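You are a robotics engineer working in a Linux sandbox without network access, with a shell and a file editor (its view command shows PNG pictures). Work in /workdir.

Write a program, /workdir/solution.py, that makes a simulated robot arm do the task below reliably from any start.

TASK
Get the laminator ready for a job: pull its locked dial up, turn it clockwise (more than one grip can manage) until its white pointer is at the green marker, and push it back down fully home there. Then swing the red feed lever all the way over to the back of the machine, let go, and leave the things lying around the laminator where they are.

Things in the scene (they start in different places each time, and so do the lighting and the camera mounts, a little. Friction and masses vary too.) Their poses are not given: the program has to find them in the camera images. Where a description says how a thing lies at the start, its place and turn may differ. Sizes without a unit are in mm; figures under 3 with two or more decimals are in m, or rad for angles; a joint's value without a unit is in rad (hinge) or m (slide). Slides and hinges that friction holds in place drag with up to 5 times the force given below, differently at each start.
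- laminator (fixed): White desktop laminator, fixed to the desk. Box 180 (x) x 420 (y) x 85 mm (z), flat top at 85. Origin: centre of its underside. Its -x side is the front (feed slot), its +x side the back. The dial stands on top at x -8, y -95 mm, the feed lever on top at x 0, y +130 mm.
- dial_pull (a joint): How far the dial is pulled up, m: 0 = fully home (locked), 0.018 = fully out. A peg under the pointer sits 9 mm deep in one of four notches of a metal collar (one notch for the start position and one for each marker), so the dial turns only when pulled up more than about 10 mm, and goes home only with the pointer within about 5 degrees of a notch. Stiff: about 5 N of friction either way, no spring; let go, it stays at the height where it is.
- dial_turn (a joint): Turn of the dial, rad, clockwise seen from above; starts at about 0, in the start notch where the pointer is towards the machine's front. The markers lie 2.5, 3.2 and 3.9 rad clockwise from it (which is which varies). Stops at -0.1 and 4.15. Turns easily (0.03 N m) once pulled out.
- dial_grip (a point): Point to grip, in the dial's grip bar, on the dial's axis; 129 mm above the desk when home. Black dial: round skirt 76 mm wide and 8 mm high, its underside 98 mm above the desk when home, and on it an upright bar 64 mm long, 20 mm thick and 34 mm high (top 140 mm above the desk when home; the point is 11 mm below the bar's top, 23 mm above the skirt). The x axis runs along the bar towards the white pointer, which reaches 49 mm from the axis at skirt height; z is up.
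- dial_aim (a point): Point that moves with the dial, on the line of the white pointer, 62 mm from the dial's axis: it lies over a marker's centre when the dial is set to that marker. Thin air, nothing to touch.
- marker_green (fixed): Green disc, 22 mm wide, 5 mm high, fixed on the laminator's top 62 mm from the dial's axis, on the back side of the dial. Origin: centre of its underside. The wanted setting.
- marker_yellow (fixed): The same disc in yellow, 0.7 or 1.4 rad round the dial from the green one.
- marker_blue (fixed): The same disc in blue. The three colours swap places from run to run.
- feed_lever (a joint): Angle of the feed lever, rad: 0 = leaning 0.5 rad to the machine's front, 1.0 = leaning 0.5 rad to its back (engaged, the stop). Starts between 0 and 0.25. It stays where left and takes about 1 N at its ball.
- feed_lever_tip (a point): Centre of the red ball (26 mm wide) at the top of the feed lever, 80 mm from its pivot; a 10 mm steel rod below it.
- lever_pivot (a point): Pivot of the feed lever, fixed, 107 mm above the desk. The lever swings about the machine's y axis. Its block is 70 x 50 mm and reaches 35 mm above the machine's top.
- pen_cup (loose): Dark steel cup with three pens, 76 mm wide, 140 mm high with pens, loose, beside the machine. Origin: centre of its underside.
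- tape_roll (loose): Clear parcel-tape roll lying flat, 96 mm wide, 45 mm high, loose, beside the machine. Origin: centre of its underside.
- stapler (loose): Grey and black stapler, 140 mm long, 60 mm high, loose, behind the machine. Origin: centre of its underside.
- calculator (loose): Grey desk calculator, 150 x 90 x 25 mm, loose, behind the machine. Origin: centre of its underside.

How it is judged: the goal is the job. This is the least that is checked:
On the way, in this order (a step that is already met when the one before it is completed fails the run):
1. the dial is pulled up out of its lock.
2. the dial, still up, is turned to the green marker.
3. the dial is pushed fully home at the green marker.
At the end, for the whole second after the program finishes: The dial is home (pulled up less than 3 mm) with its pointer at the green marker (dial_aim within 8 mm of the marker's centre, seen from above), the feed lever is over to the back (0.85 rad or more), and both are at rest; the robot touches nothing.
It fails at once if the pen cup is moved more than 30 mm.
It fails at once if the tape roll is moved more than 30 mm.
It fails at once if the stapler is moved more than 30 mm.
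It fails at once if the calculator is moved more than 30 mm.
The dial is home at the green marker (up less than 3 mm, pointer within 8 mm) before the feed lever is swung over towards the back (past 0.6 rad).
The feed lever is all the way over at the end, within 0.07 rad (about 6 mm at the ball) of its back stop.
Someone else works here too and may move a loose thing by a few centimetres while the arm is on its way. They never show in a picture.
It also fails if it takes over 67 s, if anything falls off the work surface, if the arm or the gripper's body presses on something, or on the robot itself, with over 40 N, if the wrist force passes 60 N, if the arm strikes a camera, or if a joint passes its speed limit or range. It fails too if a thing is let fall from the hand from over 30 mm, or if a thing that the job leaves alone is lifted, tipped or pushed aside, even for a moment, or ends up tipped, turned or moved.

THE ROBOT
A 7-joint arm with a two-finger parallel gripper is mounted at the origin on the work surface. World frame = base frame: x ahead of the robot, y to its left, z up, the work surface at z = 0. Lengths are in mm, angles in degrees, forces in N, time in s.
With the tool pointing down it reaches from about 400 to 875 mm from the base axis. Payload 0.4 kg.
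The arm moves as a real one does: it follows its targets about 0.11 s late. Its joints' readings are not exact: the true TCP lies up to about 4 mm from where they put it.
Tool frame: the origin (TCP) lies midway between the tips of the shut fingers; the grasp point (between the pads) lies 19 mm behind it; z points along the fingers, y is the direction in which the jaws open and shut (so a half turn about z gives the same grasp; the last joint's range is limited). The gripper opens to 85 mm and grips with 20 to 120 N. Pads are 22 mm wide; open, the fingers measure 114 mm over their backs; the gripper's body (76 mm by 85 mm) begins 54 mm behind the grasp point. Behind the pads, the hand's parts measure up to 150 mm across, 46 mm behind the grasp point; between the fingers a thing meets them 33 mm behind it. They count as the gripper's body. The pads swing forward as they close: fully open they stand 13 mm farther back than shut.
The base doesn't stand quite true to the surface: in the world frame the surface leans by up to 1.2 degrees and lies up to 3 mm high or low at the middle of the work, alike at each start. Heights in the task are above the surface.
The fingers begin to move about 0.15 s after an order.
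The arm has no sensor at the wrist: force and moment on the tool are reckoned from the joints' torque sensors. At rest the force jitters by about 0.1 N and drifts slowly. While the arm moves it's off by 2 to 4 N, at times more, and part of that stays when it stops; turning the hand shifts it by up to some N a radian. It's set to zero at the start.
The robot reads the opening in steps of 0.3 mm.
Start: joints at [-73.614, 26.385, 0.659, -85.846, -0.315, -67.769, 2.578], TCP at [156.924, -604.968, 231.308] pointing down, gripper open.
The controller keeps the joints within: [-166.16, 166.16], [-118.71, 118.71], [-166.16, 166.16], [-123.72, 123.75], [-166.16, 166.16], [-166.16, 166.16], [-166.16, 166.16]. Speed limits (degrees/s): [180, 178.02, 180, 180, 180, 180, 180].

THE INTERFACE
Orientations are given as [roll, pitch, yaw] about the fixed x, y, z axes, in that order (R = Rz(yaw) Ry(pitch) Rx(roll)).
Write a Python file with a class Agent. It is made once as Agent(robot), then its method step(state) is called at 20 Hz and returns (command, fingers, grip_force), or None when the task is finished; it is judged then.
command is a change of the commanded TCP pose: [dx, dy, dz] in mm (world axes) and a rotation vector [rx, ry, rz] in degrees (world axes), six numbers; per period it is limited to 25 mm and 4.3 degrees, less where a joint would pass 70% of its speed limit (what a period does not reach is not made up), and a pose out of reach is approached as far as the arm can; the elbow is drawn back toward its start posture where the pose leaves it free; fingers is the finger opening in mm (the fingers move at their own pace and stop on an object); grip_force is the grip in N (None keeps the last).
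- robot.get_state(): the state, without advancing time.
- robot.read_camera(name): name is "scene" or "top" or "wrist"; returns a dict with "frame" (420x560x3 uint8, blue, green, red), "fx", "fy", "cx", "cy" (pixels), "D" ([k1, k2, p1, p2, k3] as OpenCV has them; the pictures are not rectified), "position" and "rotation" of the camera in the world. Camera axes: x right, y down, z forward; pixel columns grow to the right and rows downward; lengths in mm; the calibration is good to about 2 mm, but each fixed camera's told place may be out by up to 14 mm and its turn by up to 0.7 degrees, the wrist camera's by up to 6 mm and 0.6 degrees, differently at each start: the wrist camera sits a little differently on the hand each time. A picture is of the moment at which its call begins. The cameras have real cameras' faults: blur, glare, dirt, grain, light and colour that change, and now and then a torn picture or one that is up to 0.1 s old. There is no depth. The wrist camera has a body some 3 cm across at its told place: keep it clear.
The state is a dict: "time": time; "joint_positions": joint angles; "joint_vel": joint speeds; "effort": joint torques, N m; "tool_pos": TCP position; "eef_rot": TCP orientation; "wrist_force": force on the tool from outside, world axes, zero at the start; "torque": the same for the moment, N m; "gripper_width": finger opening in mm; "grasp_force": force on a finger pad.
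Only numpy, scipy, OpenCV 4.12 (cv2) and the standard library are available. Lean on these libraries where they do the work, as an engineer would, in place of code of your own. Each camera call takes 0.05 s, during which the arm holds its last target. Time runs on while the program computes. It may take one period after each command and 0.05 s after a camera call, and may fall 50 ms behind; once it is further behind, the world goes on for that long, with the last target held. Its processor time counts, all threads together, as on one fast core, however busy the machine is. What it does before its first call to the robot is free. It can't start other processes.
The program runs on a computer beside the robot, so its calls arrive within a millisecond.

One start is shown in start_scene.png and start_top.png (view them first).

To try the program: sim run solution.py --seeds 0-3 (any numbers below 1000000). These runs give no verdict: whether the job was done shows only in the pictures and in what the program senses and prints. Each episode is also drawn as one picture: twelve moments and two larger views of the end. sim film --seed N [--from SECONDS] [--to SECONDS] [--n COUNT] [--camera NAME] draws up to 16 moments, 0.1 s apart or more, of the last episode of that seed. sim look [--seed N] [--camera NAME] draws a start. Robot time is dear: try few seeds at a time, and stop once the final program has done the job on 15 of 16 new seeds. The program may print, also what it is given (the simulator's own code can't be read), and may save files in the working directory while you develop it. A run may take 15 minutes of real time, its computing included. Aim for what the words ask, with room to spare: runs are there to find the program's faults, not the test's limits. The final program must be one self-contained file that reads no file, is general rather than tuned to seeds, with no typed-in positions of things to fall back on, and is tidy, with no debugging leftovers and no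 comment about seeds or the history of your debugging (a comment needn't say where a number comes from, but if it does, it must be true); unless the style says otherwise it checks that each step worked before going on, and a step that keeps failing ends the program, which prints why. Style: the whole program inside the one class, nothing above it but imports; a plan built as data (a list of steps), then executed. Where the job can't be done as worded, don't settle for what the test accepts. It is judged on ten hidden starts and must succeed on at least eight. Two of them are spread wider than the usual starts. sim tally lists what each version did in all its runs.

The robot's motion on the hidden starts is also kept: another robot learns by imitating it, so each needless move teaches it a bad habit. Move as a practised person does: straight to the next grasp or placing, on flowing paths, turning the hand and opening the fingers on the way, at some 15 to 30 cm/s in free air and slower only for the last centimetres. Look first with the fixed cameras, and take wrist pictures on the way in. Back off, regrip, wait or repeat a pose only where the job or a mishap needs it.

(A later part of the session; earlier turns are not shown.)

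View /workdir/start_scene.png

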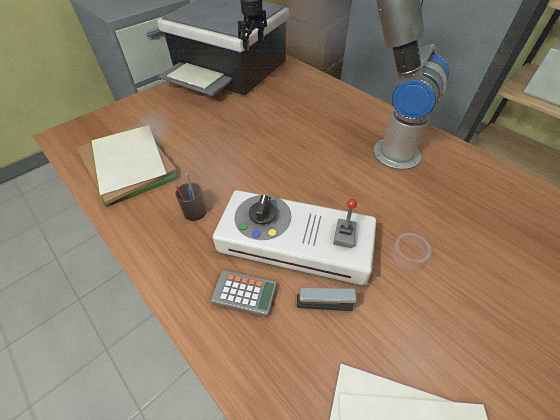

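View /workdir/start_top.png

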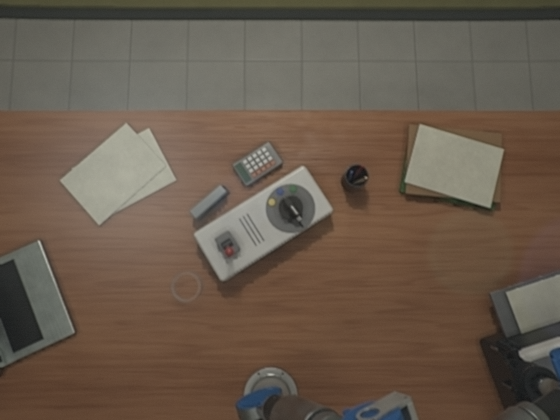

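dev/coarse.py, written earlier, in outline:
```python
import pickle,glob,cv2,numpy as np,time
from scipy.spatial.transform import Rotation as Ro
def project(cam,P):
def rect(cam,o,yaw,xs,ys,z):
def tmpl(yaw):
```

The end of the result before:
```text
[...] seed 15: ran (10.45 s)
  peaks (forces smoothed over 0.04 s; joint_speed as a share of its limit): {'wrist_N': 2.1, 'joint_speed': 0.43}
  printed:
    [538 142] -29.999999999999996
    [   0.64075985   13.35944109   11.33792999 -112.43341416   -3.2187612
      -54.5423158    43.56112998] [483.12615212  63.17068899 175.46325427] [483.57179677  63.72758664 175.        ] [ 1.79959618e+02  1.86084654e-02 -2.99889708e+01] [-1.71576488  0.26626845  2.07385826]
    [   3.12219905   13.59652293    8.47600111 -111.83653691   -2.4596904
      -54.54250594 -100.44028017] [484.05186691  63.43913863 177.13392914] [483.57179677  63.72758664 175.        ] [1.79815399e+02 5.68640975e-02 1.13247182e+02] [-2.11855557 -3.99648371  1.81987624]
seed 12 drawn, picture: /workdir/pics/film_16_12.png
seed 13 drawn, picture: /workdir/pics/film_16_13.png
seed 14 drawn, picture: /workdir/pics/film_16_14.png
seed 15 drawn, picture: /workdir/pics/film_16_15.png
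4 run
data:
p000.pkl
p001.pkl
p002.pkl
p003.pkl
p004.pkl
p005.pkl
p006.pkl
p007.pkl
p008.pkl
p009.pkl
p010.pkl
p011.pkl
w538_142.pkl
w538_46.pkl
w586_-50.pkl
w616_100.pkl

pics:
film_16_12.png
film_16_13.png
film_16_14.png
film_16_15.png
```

```bash
cd /workdir; cat > dev/m2.py <<'E'
import pickle,glob,cv2,numpy as np
rows=[]
np.set_printoptions(precision=2,suppress=True,linewidth=200)
for f in sorted(glob.glob('data/w*.pkl')):
    D=pickle.load(open(f,'rb')); P=D['pics']; print(len(P),[round(p[0]['time'],2) for p in P])
    rows.append(np.hstack([P[i][1]['frame'] for i in (10,13,20,-1)]))
cv2.imwrite('dev/r.png',np.vstack(rows))
for st,p in D['log'][::4]: print(round(st['time'],2),st['tool_pos'],p,st['eef_rot'],st['wrist_force'],st['torque'],round(st['gripper_width'],1))
from scipy.spatial.transform import Rotation as Ro
for st,c in P[::4]:
    R=Ro.from_euler('xyz',st['eef_rot'],degrees=True); print(R.inv().apply(c['position']-st['tool_pos']),(R.inv()*Ro.from_euler('xyz',c['rotation'],degrees=True)).as_euler('xyz',degrees=True))
E
python3 dev/m2.py
```

View /workdir/dev/r.png

View /workdir/pics/film_16_12.png

```text
27 [0.25, 0.5, 0.75, 1.0, 1.25, 1.5, 1.75, 2.0, 2.25, 2.5, 2.75, 3.0, 3.25, 3.6, 3.8, 4.0, 4.2, 4.4, 4.65, 4.9, 5.6, 6.15, 6.7, 7.25, 7.8, 8.6, 8.95]
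27 [0.25, 0.5, 0.75, 1.0, 1.25, 1.5, 1.75, 2.0, 2.25, 2.5, 2.75, 3.0, 3.25, 3.6, 3.8, 4.0, 4.2, 4.4, 4.65, 4.9, 5.6, 6.15, 6.7, 7.25, 7.8, 8.6, 8.95]
27 [0.25, 0.5, 0.75, 1.0, 1.25, 1.5, 1.75, 2.0, 2.25, 2.5, 2.75, 3.0, 3.25, 3.6, 3.8, 4.0, 4.2, 4.4, 4.65, 4.9, 5.6, 6.15, 6.7, 7.25, 7.8, 8.6, 8.95]
27 [0.25, 0.5, 0.75, 1.0, 1.25, 1.5, 1.75, 2.0, 2.25, 2.5, 2.75, 3.0, 3.25, 3.6, 3.8, 4.0, 4.2, 4.4, 4.65, 4.9, 5.6, 6.15, 6.7, 7.25, 7.8, 8.6, 8.95]
0.0 [ 156.87 -604.55  230.54] None [-180.      0.09  -75.46] [0. 0. 0.] [-0.   -0.   -0.01] 85.5
0.35 [ 160.21 -597.73  229.31] [ 169.73 -587.49  231.36] [180.     0.25 -74.76] [1.72 1.7  0.99] [ 0.15  0.05 -0.36] 85.1
0.6 [ 181.14 -572.93  232.93] [ 192.74 -556.98  232.84] [-179.94    0.03  -71.31] [ 2.03 -0.07  0.64] [ 0.05 -0.02 -0.24] 85.1
0.85 [ 209.77 -535.53  235.25] [ 225.   -514.21  234.91] [-179.94   -0.02  -66.33] [1.95 0.11 2.08] [ 0.24  0.05 -0.19] 85.1
1.1 [ 246.12 -487.48  237.68] [ 262.39 -464.63  237.3 ] [-179.94   -0.05  -59.95] [1.23 0.9  0.66] [ 0.08 -0.03 -0.12] 85.1
1.35 [ 288.52 -431.32  240.41] [ 305.26 -407.79  240.05] [-179.95   -0.06  -52.39] [1.62 1.45 0.19] [ 0.06 -0.07 -0.15] 85.1
1.6 [ 335.1  -369.6   243.43] [ 352.14 -345.62  243.06] [-179.95   -0.09  -44.21] [4.12 1.46 1.73] [ 0.24  0.08 -0.33] 85.1
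1.85 [ 384.5  -305.34  246.59] [ 401.03 -280.8   246.19] [-179.94   -0.26  -35.65] [2.85 0.23 0.95] [ 0.14 -0.   -0.05] 85.1
2.1 [ 430.92 -238.9   248.35] [ 449.92 -215.97  249.33] [-179.97   -0.05  -27.06] [1.99 0.45 0.42] [0.14 0.01 0.05] 85.1
2.35 [ 477.93 -176.53  255.  ] [ 496.8  -153.8   252.34] [179.92  -0.46 -18.82] [ 2.32 -1.01  1.38] [0.17 0.17 0.27] 85.1
2.6 [ 520.96 -119.46  257.44] [539.67 -96.97 255.08] [179.91  -0.39 -11.3 ] [ 3.05 -1.36  1.62] [0.12 0.19 0.32] 85.1
2.85 [558.35 -70.36 259.23] [574.66 -50.57 257.33] [179.92  -0.28  -4.83] [ 4.57 -0.18  0.02] [0.06 0.01 0.11] 85.1
3.1 [588.18 -31.67 260.25] [599.68 -17.39 258.93] [179.95  -0.16   0.19] [4.02 0.06 1.1 ] [0.05 0.16 0.1 ] 85.1
3.35 [608.75  -3.92 260.21] [613.85   1.4  259.84] [-179.91   -0.04    3.8 ] [ 4.73 -1.23  1.14] [0.01 0.18 0.32] 85.1
3.55 [616.08   5.1  260.7 ] [616.31   4.66 259.38] [-180.     -0.03    5.11] [ 3.48 -2.3   2.13] [-0.02  0.28  0.44] 85.1
3.8 [618.74   3.78 255.44] [616.31   4.66 241.64] [179.91  -0.37   4.99] [ 5.05 -2.98  1.27] [-0.03  0.02  0.49] 85.1
4.1 [616.2    3.96 220.28] [616.31   4.66 204.92] [179.99   0.09   4.99] [ 2.02 -3.18  0.22] [-0.03  0.13  0.49] 85.1
4.35 [616.22   4.34 191.03] [616.31   4.66 180.16] [-179.96    0.06    4.97] [ 3.99 -2.75  1.25] [-0.03  0.12  0.46] 85.1
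4.6 [616.22   4.18 175.99] [616.31   4.66 175.  ] [180.     0.06   5.02] [ 3.45 -0.65  1.04] [-0.02  0.15  0.13] 85.1
4.85 [614.74   4.27 174.82] [616.31   4.66 175.  ] [179.99   0.15   5.03] [ 3.3  -0.81  0.5 ] [-0.01  0.05  0.17] 85.1
5.1 [615.54   4.27 175.26] [616.31   4.66 175.  ] [-180.      0.08    5.01] [ 3.57 -1.75  0.92] [-0.02  0.12  0.3 ] 85.1
5.3 [616.12   4.21 175.61] [616.31   4.66 175.  ] [-180.      0.02    4.84] [ 2.72 -1.48  1.09] [-0.02  0.15  0.26] 85.1
5.5 [616.28   4.24 175.72] [616.31   4.66 175.  ] [-179.99    0.01    2.47] [ 3.34 -1.5   0.59] [-0.02  0.06  0.24] 85.1
5.75 [616.31   4.35 175.71] [616.31   4.66 175.  ] [-179.99    0.01   -3.8 ] [ 3.99 -2.22  0.26] [-0.01  0.06  0.28] 85.1
5.95 [616.43   4.27 175.76] [616.31   4.66 175.  ] [-179.99   -0.02  -12.42] [ 0.97 -0.77  0.83] [0.01 0.09 0.08] 85.1
6.15 [616.62   4.37 175.76] [616.31   4.66 175.  ] [-179.97   -0.05  -22.43] [ 1.61 -1.07  0.79] [0.04 0.11 0.07] 85.1
6.4 [617.03   4.54 175.84] [616.31   4.66 175.  ] [-179.89   -0.08  -36.08] [ 2.71 -0.69  1.12] [ 0.08  0.1  -0.13] 85.1
6.6 [617.05   4.4  175.74] [616.31   4.66 175.  ] [-179.89   -0.08  -49.64] [ 0.67  0.68 -1.07] [-0.11 -0.1  -0.14] 85.1
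6.85 [617.02   4.43 175.68] [616.31   4.66 175.  ] [-179.89   -0.06  -64.18] [ 2.11 -0.94  0.12] [ 0.02 -0.   -0.22] 85.1
7.05 [617.09   4.36 175.85] [616.31   4.66 175.  ] [-179.85   -0.02  -78.9 ] [ 4.05 -0.11  1.03] [ 0.14  0.01 -0.59] 85.1
7.25 [617.05   4.45 175.71] [616.31   4.66 175.  ] [-179.86   -0.    -92.52] [1.59 0.64 1.44] [ 0.2  -0.01 -0.26] 85.1
7.5 [617.11   4.53 175.85] [616.31   4.66 175.  ] [-179.86    0.06 -106.72] [2.84 3.13 1.49] [ 0.2  -0.07 -0.27] 85.1
7.7 [617.04   4.4  175.67] [616.31   4.66 175.  ] [-179.88    0.04 -117.94] [3.02 2.88 0.63] [ 0.1  -0.06 -0.18] 85.1
7.95 [617.06   4.49 175.71] [616.31   4.66 175.  ] [-179.89    0.08 -127.92] [2.43 4.   1.05] [ 0.15 -0.1   0.1 ] 85.1
8.15 [617.04   4.32 175.64] [616.31   4.66 175.  ] [-179.89    0.07 -134.39] [3.2  2.98 1.26] [ 0.15 -0.13 -0.04] 85.1
8.35 [617.07   4.62 175.55] [616.31   4.66 175.  ] [-179.89    0.05 -137.7 ] [4.43 4.06 0.59] [ 0.06 -0.06 -0.  ] 85.1
8.55 [617.87   5.63 173.82] [616.31   4.66 175.  ] [-180.     -0.1  -138.12] [5.41 3.39 0.73] [ 0.11 -0.13 -0.15] 79.6
8.8 [616.48   4.24 174.83] [616.31   4.66 175.  ] [ 179.94   -0.11 -138.25] [4.23 2.18 1.02] [ 0.1  -0.13 -0.17] 43.6
9.05 [616.37   4.32 175.77] [616.31   4.66 175.  ] [ 179.98   -0.   -138.24] [4.41 3.   0.69] [ 0.08 -0.09 -0.11] 20.1
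[  79.67    7.18 -142.89] [-18.36  -0.    89.98]
[  79.67    7.18 -142.89] [-18.36  -0.    89.98]
[  79.67    7.18 -142.89] [-18.36  -0.    89.98]
[  79.67    7.18 -142.89] [-18.36  -0.    89.98]
[  79.67    7.18 -142.89] [-18.36  -0.    89.98]
[  79.67    7.18 -142.89] [-18.36  -0.    89.98]
[  79.67    7.18 -142.89] [-18.36  -0.    89.98]
```

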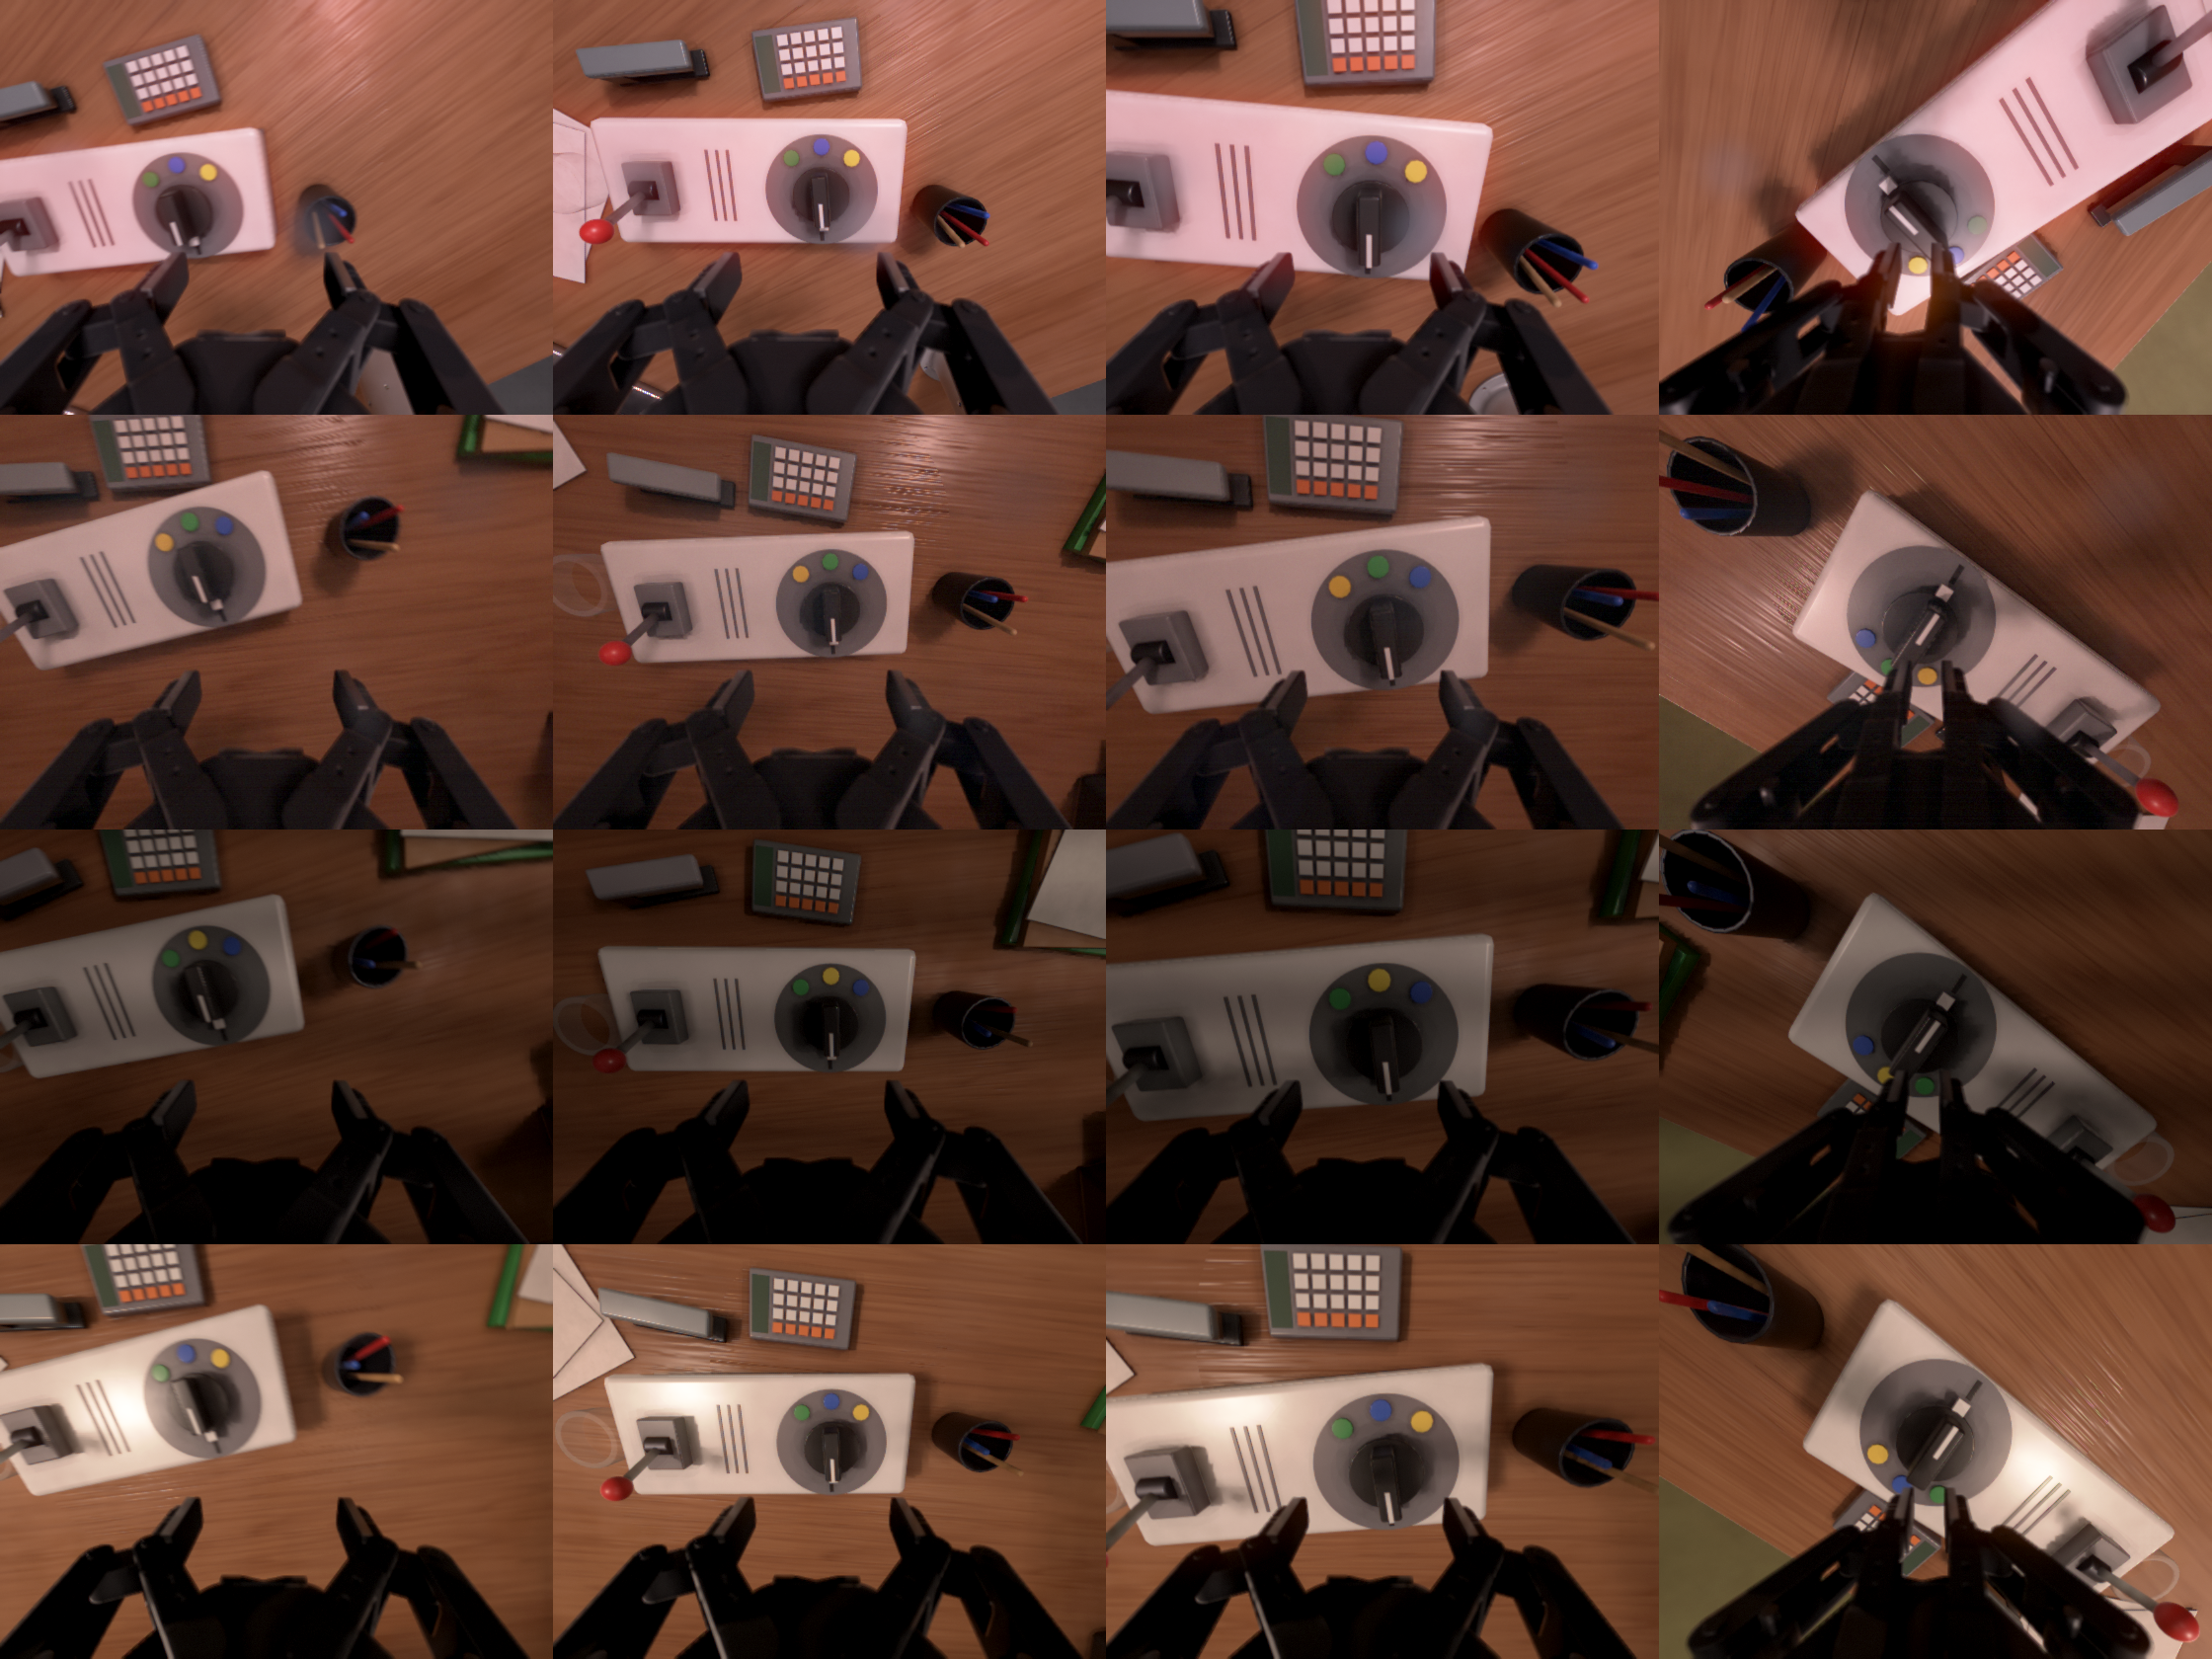

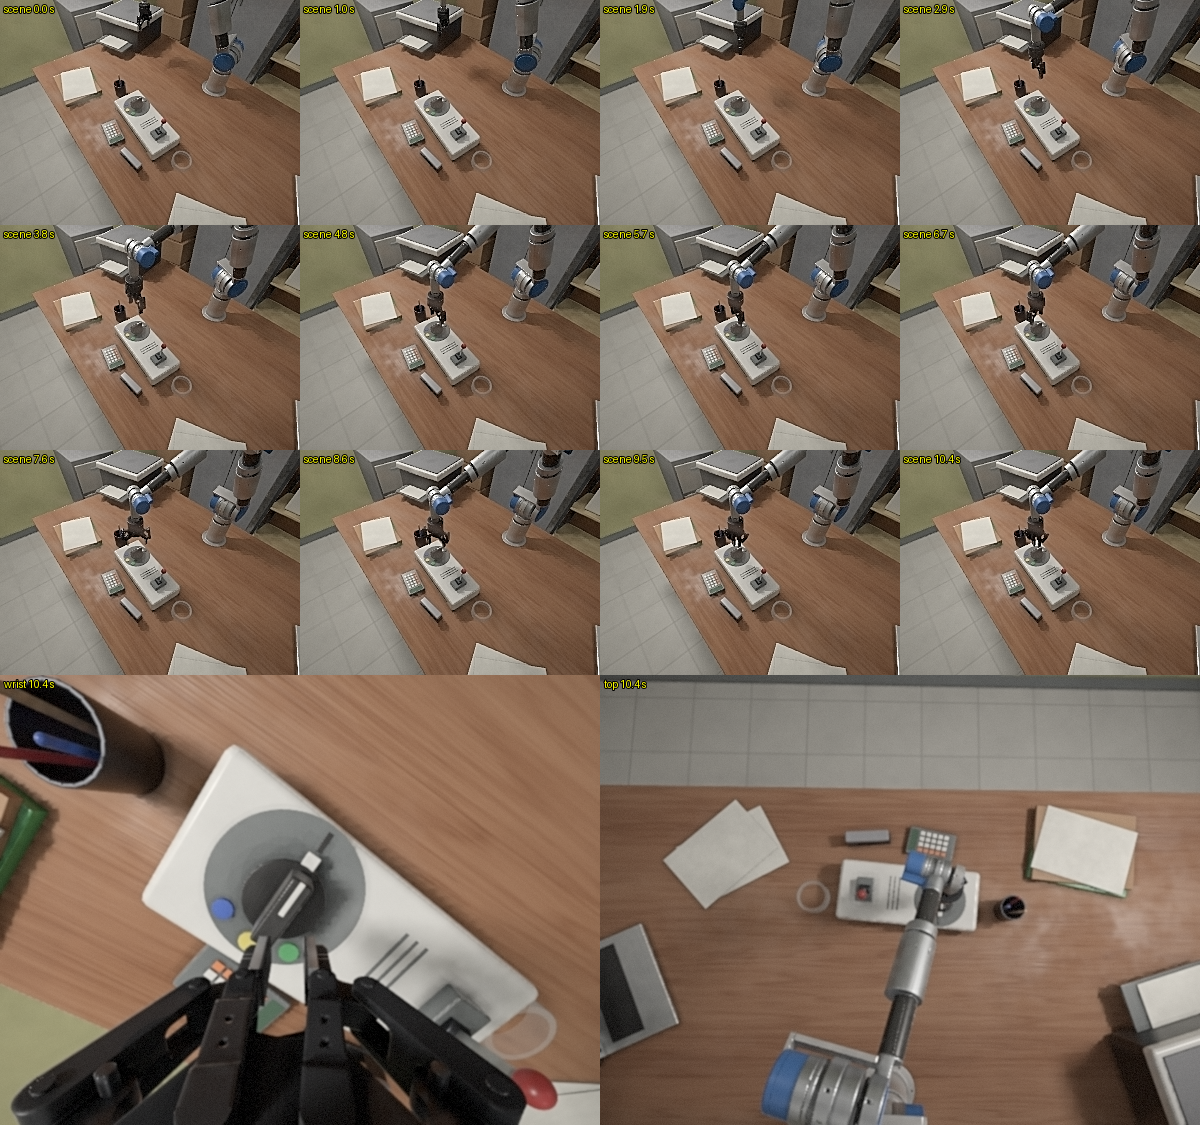

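```bash
cd /workdir; cat > dev/m3.py <<'E'
import pickle,glob,cv2,numpy as np,sys
sys.path.insert(0,'dev')
from coarse import *
rows=[];r2=[]
for f in sorted(glob.glob('data/w*.pkl')):
    D=pickle.load(open(f,'rb')); P=D['pics']
    row=[]
    for idx in ([3],range(14,20)):
        m=np.mean([P[i][1]['frame'] for i in idx],0)
        im=(255*(m/m[230:340,120:420].max())**.5).clip(0,255).astype(np.uint8)
        im=cv2.resize(im[235:335,130:410],None,fx=3.5,fy=3.5,interpolation=cv2.INTER_CUBIC)
        st,c=P[3]; R=Ro.from_euler('xyz',st['eef_rot'],degrees=True)
        for x in(11,-11):
          for y in(42.5,-42.5,50,-50):
            for z in (-13,-50):
                uv=(project(c,st['tool_pos']+R.apply([x,y,z]))-[130,235]+.5)*3.5
                cv2.circle(im,tuple(int(k) for k in uv),2,(0,255,0) if x>0 else (255,255,0),-1)
        row.append(im)
    rows.append(np.hstack(row))
    im=rect(P[19][1],D['o'],D['a'],np.arange(-120,120,.5),np.arange(-240,200,.5),85)
    r2.append((255*(im/im.max())**.7).astype(np.uint8))
cv2.imwrite('dev/r.png',np.vstack(rows));cv2.imwrite('dev/r2.png',np.hstack(r2))
E
python3 dev/m3.py
```

View /workdir/dev/r.png

View /workdir/dev/r2.png

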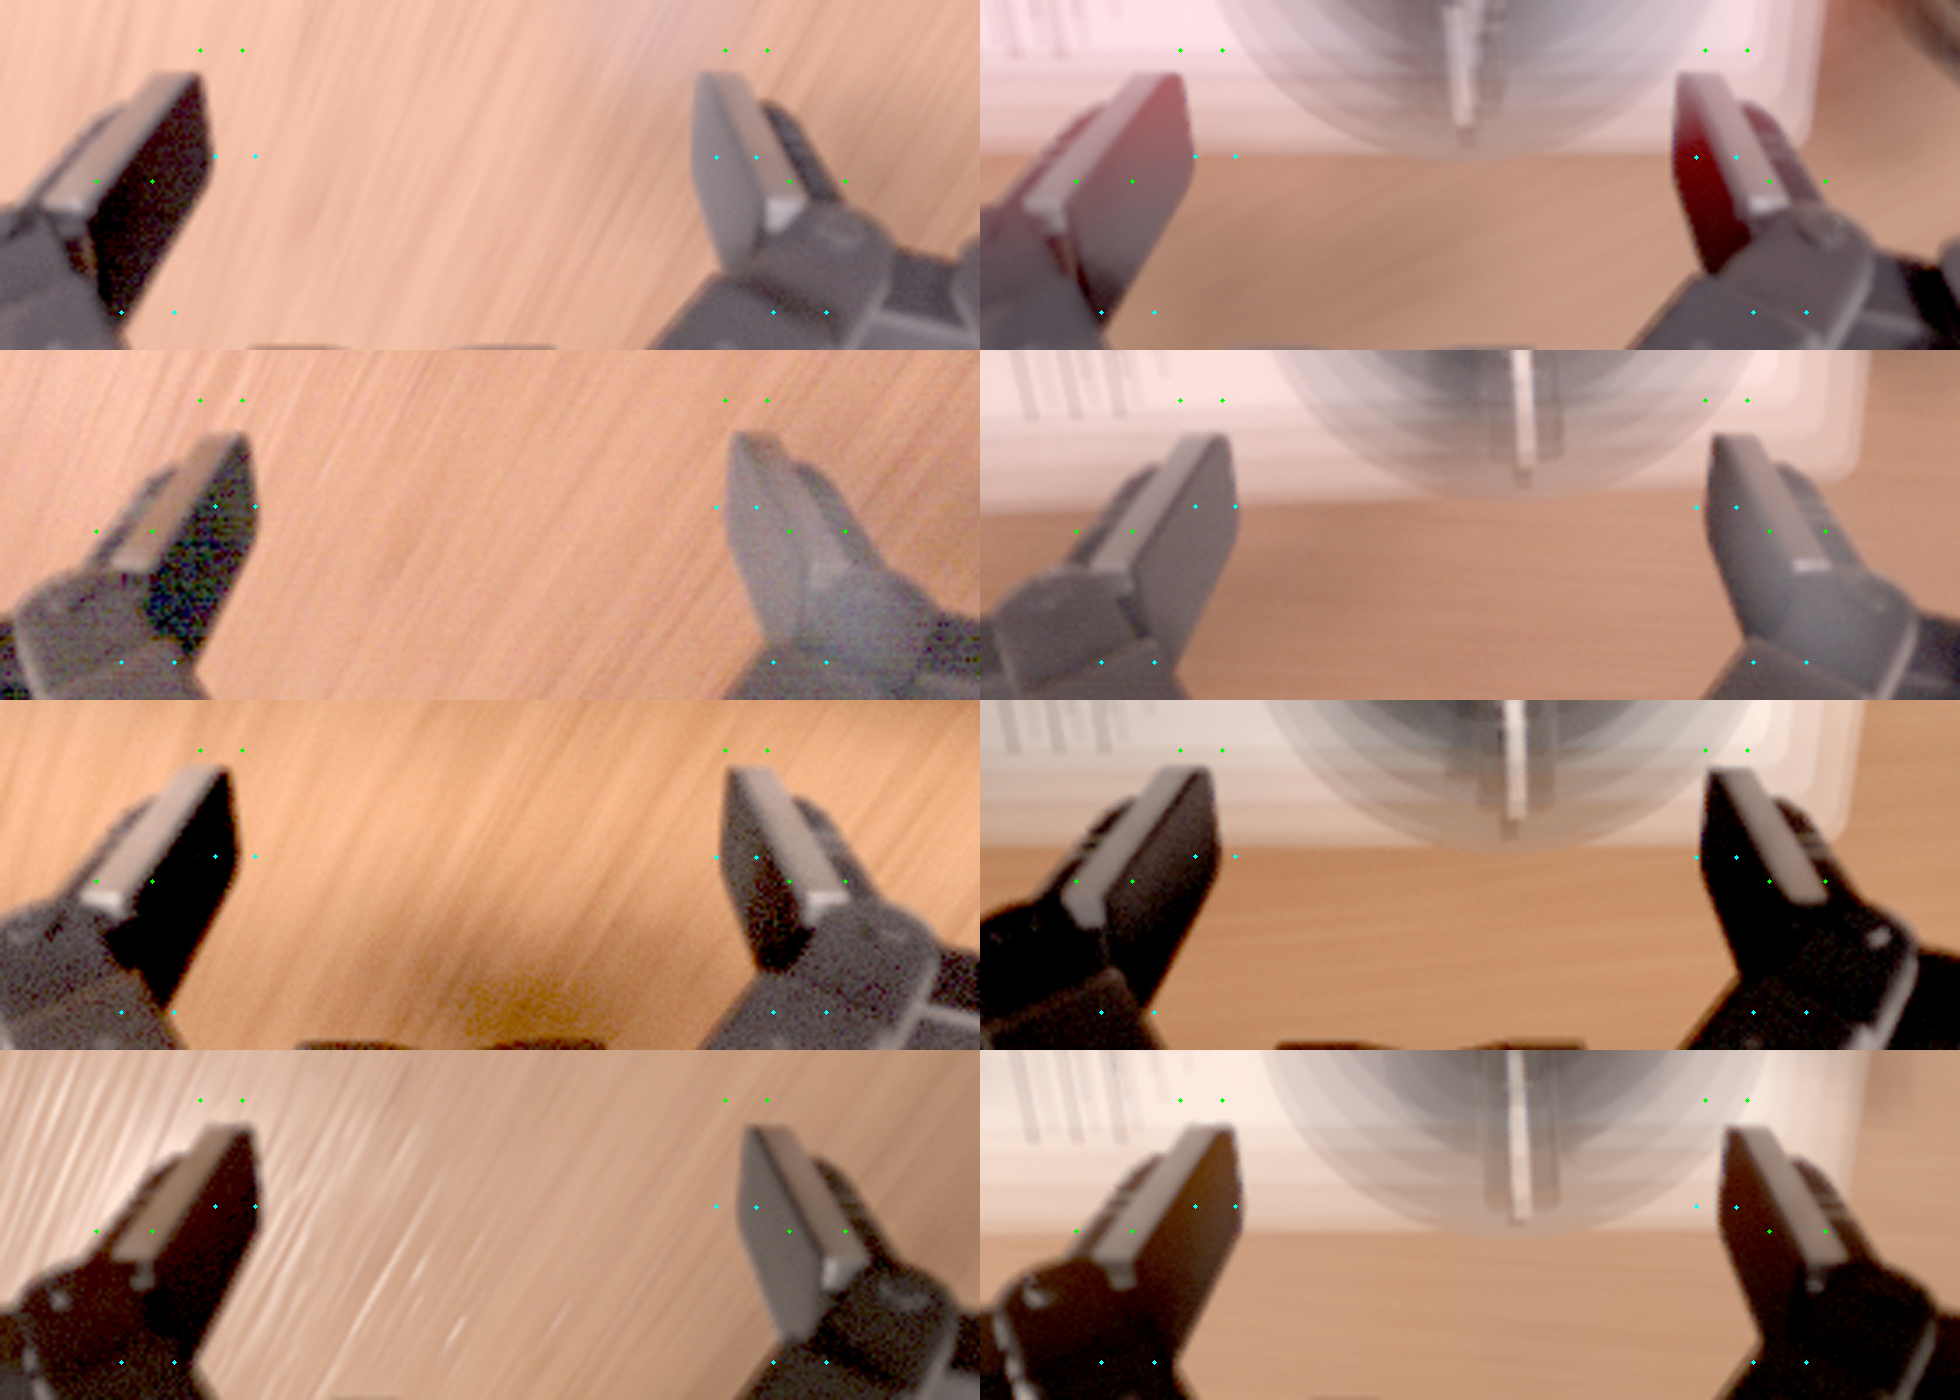

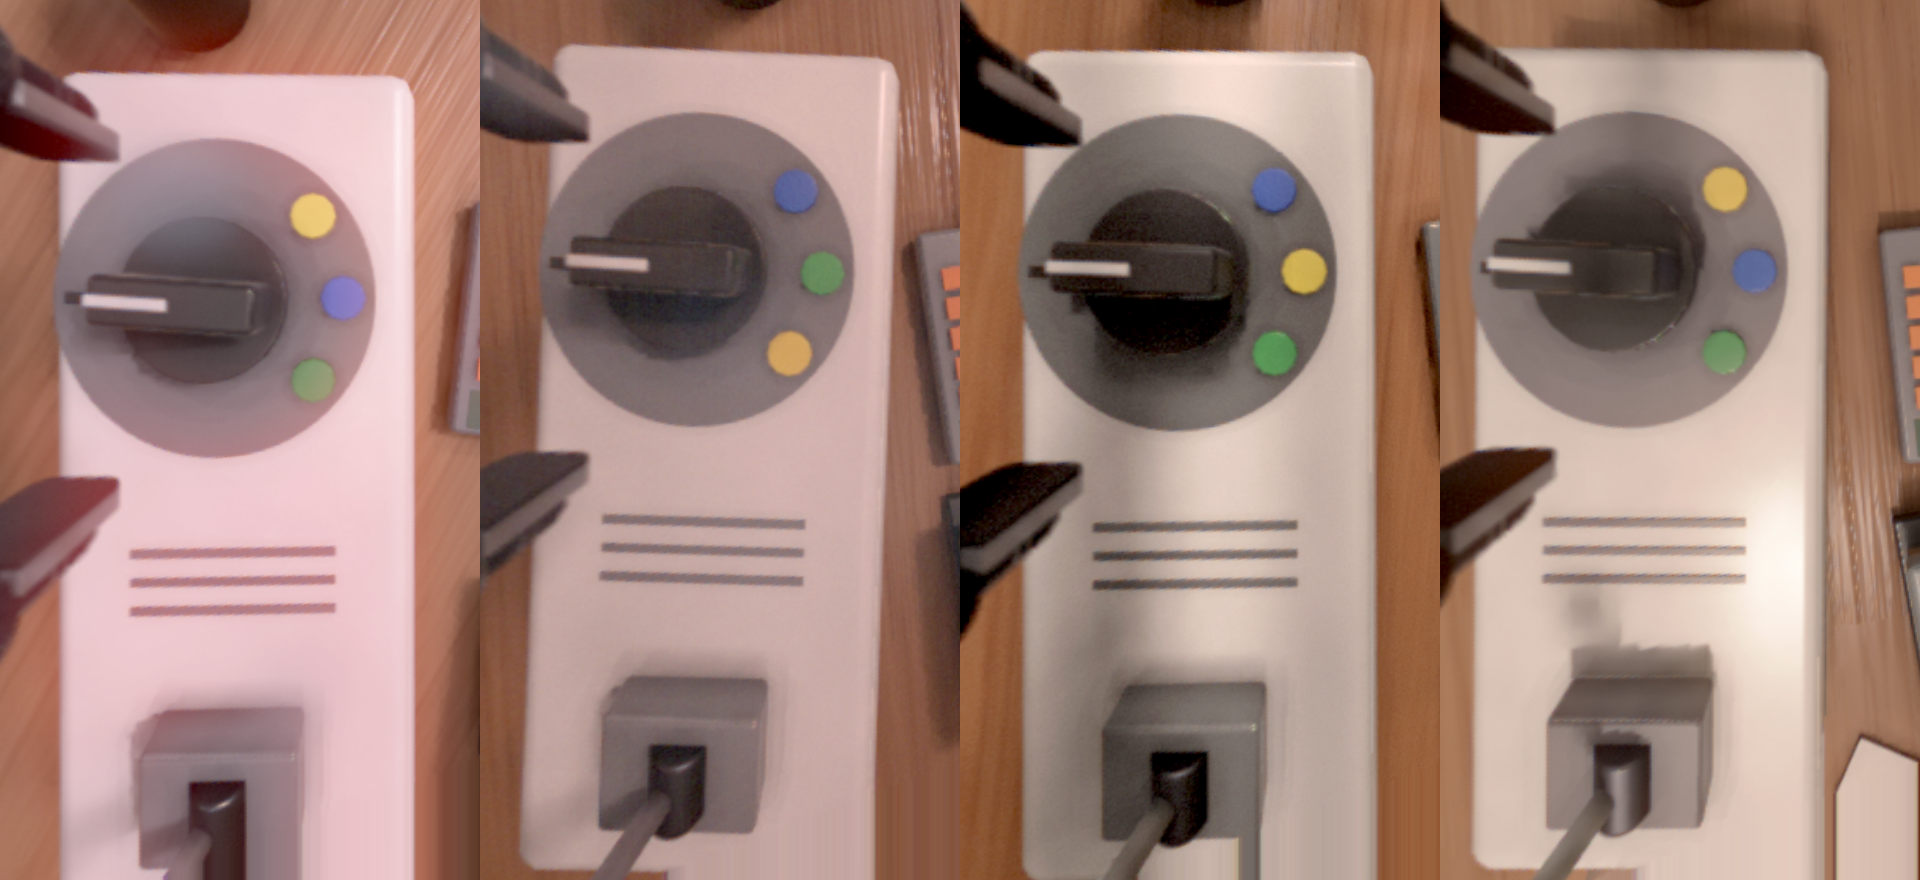

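```bash
cd /workdir; cat > dev/ba.py <<'E'
import pickle,glob,cv2,numpy as np,sys
sys.path.insert(0,'dev')
from coarse import *
from scipy.optimize import least_squares
from scipy.ndimage import gaussian_filter1d
np.set_printoptions(precision=2,suppress=True,linewidth=200)
def edges(cam,P,N,reach,ch=None):
    s=np.arange(-reach,reach+.01,.25)
    uv=project(cam,P[:,None]+s[:,None]*N[:,None]).astype(np.float32)
    g=cv2.GaussianBlur(cam['frame'].astype(np.float32).mean(2),(0,0),.8)
    pr=cv2.remap(g,uv,None,cv2.INTER_LINEAR,borderValue=np.nan)
    d=gaussian_filter1d(pr,3,axis=1,order=1)
    ok=np.isfinite(d).all(1); k=np.nan_to_num(d).argmax(1); i=np.arange(len(P))
    return uv[i,k],ok&(k>0)&(k<len(s)-1),d[i,k]
a=np.radians(np.arange(-150,151,6)); rim=np.c_[np.cos(a),np.sin(a),0*a]
xs=np.arange(-42,43,12.)
def model(R,v0,dv,w):
    P=[rim*R]; N=[rim]
    for j in range(3):
        for sg in(-1,1):
            P.append(np.c_[xs+8,0*xs+v0+j*dv+sg*w,0*xs]);N.append(np.tile([0,sg,0.],(len(xs),1)))
    return np.vstack(P),np.vstack(N)
def camof(st,c,m):
    R=Ro.from_euler('xyz',st['eef_rot'],degrees=True)
    d=dict(c); d['position']=c['position']+R.apply(m[:3]); d['rotation']=(Ro.from_rotvec(R.apply(m[3:6]),degrees=True)*Ro.from_euler('xyz',c['rotation'],degrees=True)).as_euler('xyz',degrees=True); return d
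def world(x,P,N):
    R=Ro.from_euler('zyx',x[3:6],degrees=True); return R.apply(P)+x[:3],R.apply(N)
out={}
for f in sorted(glob.glob('data/w*.pkl')):
    D=pickle.load(open(f,'rb')); pics=D['pics'][11:25]; o,an=D['o'],D['a']; c,n=np.cos(an),np.sin(an)
    x=np.r_[o+[-8*c+95*n,-8*n-95*c],85,np.degrees(an),0,0,np.zeros(6),79,128,14,2]
    for it,reach in enumerate((20,8,5,3,3)):
        P,N=world(x,*model(*x[12:])); obs=[]
        for st,cm in pics:
            uv,ok,g=edges(camof(st,cm,x[6:12]),P,N,reach)
            if it<2: ok[len(rim):]=False
            obs.append((uv,ok))
        def res(x):
            P,N=world(x,*model(*x[12:])); T=np.cross(N,[0,0,1]); r=[]
            for (st,cm),(uv,ok) in zip(pics,obs):
                cc=camof(st,cm,x[6:12]); p=project(cc,P); t=project(cc,P+T)-p; t/=np.linalg.norm(t,axis=1)[:,None]
                e=uv-p; r.append((e[:,0]*t[:,1]-e[:,1]*t[:,0])[ok])
            pri=np.r_[x[6:9]/8,x[9:12]/.7,x[4:6]/2,(x[3]-np.degrees(an))/5,(x[12:]-[79,128,14,2])*(3 if it<2 else .1)]
            return np.concatenate(r+[pri])
        S=least_squares(res,x,loss='cauchy',f_scale=max(.5,reach/6)); x=S.x
    print(f,x[:6],x[6:12],x[12:],np.median(abs(S.fun)))
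    out[f]=x
    # pad corners in the tool frame, through the fitted camera
    m=np.mean([p[1]['frame'] for p in D['pics'][2:20]],0); st,cm=D['pics'][5]; cc=camof(st,cm,x[6:12]); cc['frame']=m
    R=Ro.from_euler('xyz',st['eef_rot'],degrees=True)
    im=cv2.resize((255*(m/m[230:340,120:420].max())**.6).clip(0,255).astype(np.uint8)[235:335,130:410],None,fx=5,fy=5,interpolation=cv2.INTER_CUBIC)
    for X in(11,-11):
      for y in(42.5,-42.5,50,-50):
        for z in (-13,-50):
            uv=(project(cc,st['tool_pos']+R.apply([X,y,z]))-[130,235]+.5)*5
            cv2.circle(im,tuple(int(k) for k in uv),3,(0,255,0) if X>0 else (255,255,0),-1)
    out[f+'im']=im
cv2.imwrite('dev/r.png',np.vstack([v for k,v in out.items() if k.endswith('im')]))
pickle.dump(out,open('dev/ba.pkl','wb'))
E
python3 dev/ba.py
```

View /workdir/dev/r.png

```text
data/w538_142.pkl [481.59  62.28  89.71 -30.08   0.89  -0.11] [-2.16  4.99  0.39 -0.29  0.8   0.18] [ 77.63 124.31  13.98   2.27] 0.01976619335634044
data/w538_46.pkl [539.77 -58.97  86.98   6.53   0.41  -0.2 ] [ 3.   -2.34  0.87 -0.51  0.07  0.41] [ 77.63 124.13  13.96   2.37] 0.018746328805620185
data/w586_-50.pkl [ 566.56 -153.69   88.53   -5.57    0.61   -0.14] [-1.93 -0.73  0.73 -0.53  0.26  0.28] [ 77.64 124.23  13.96   2.3 ] 0.012252860198570064
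data/w616_100.pkl [618.36   8.38  62.23   2.86   5.21  12.19] [45.26  6.81 -0.36  1.21 -6.24  0.09] [ -2.07 132.95  13.33   2.24] 0.3253052804510398
```

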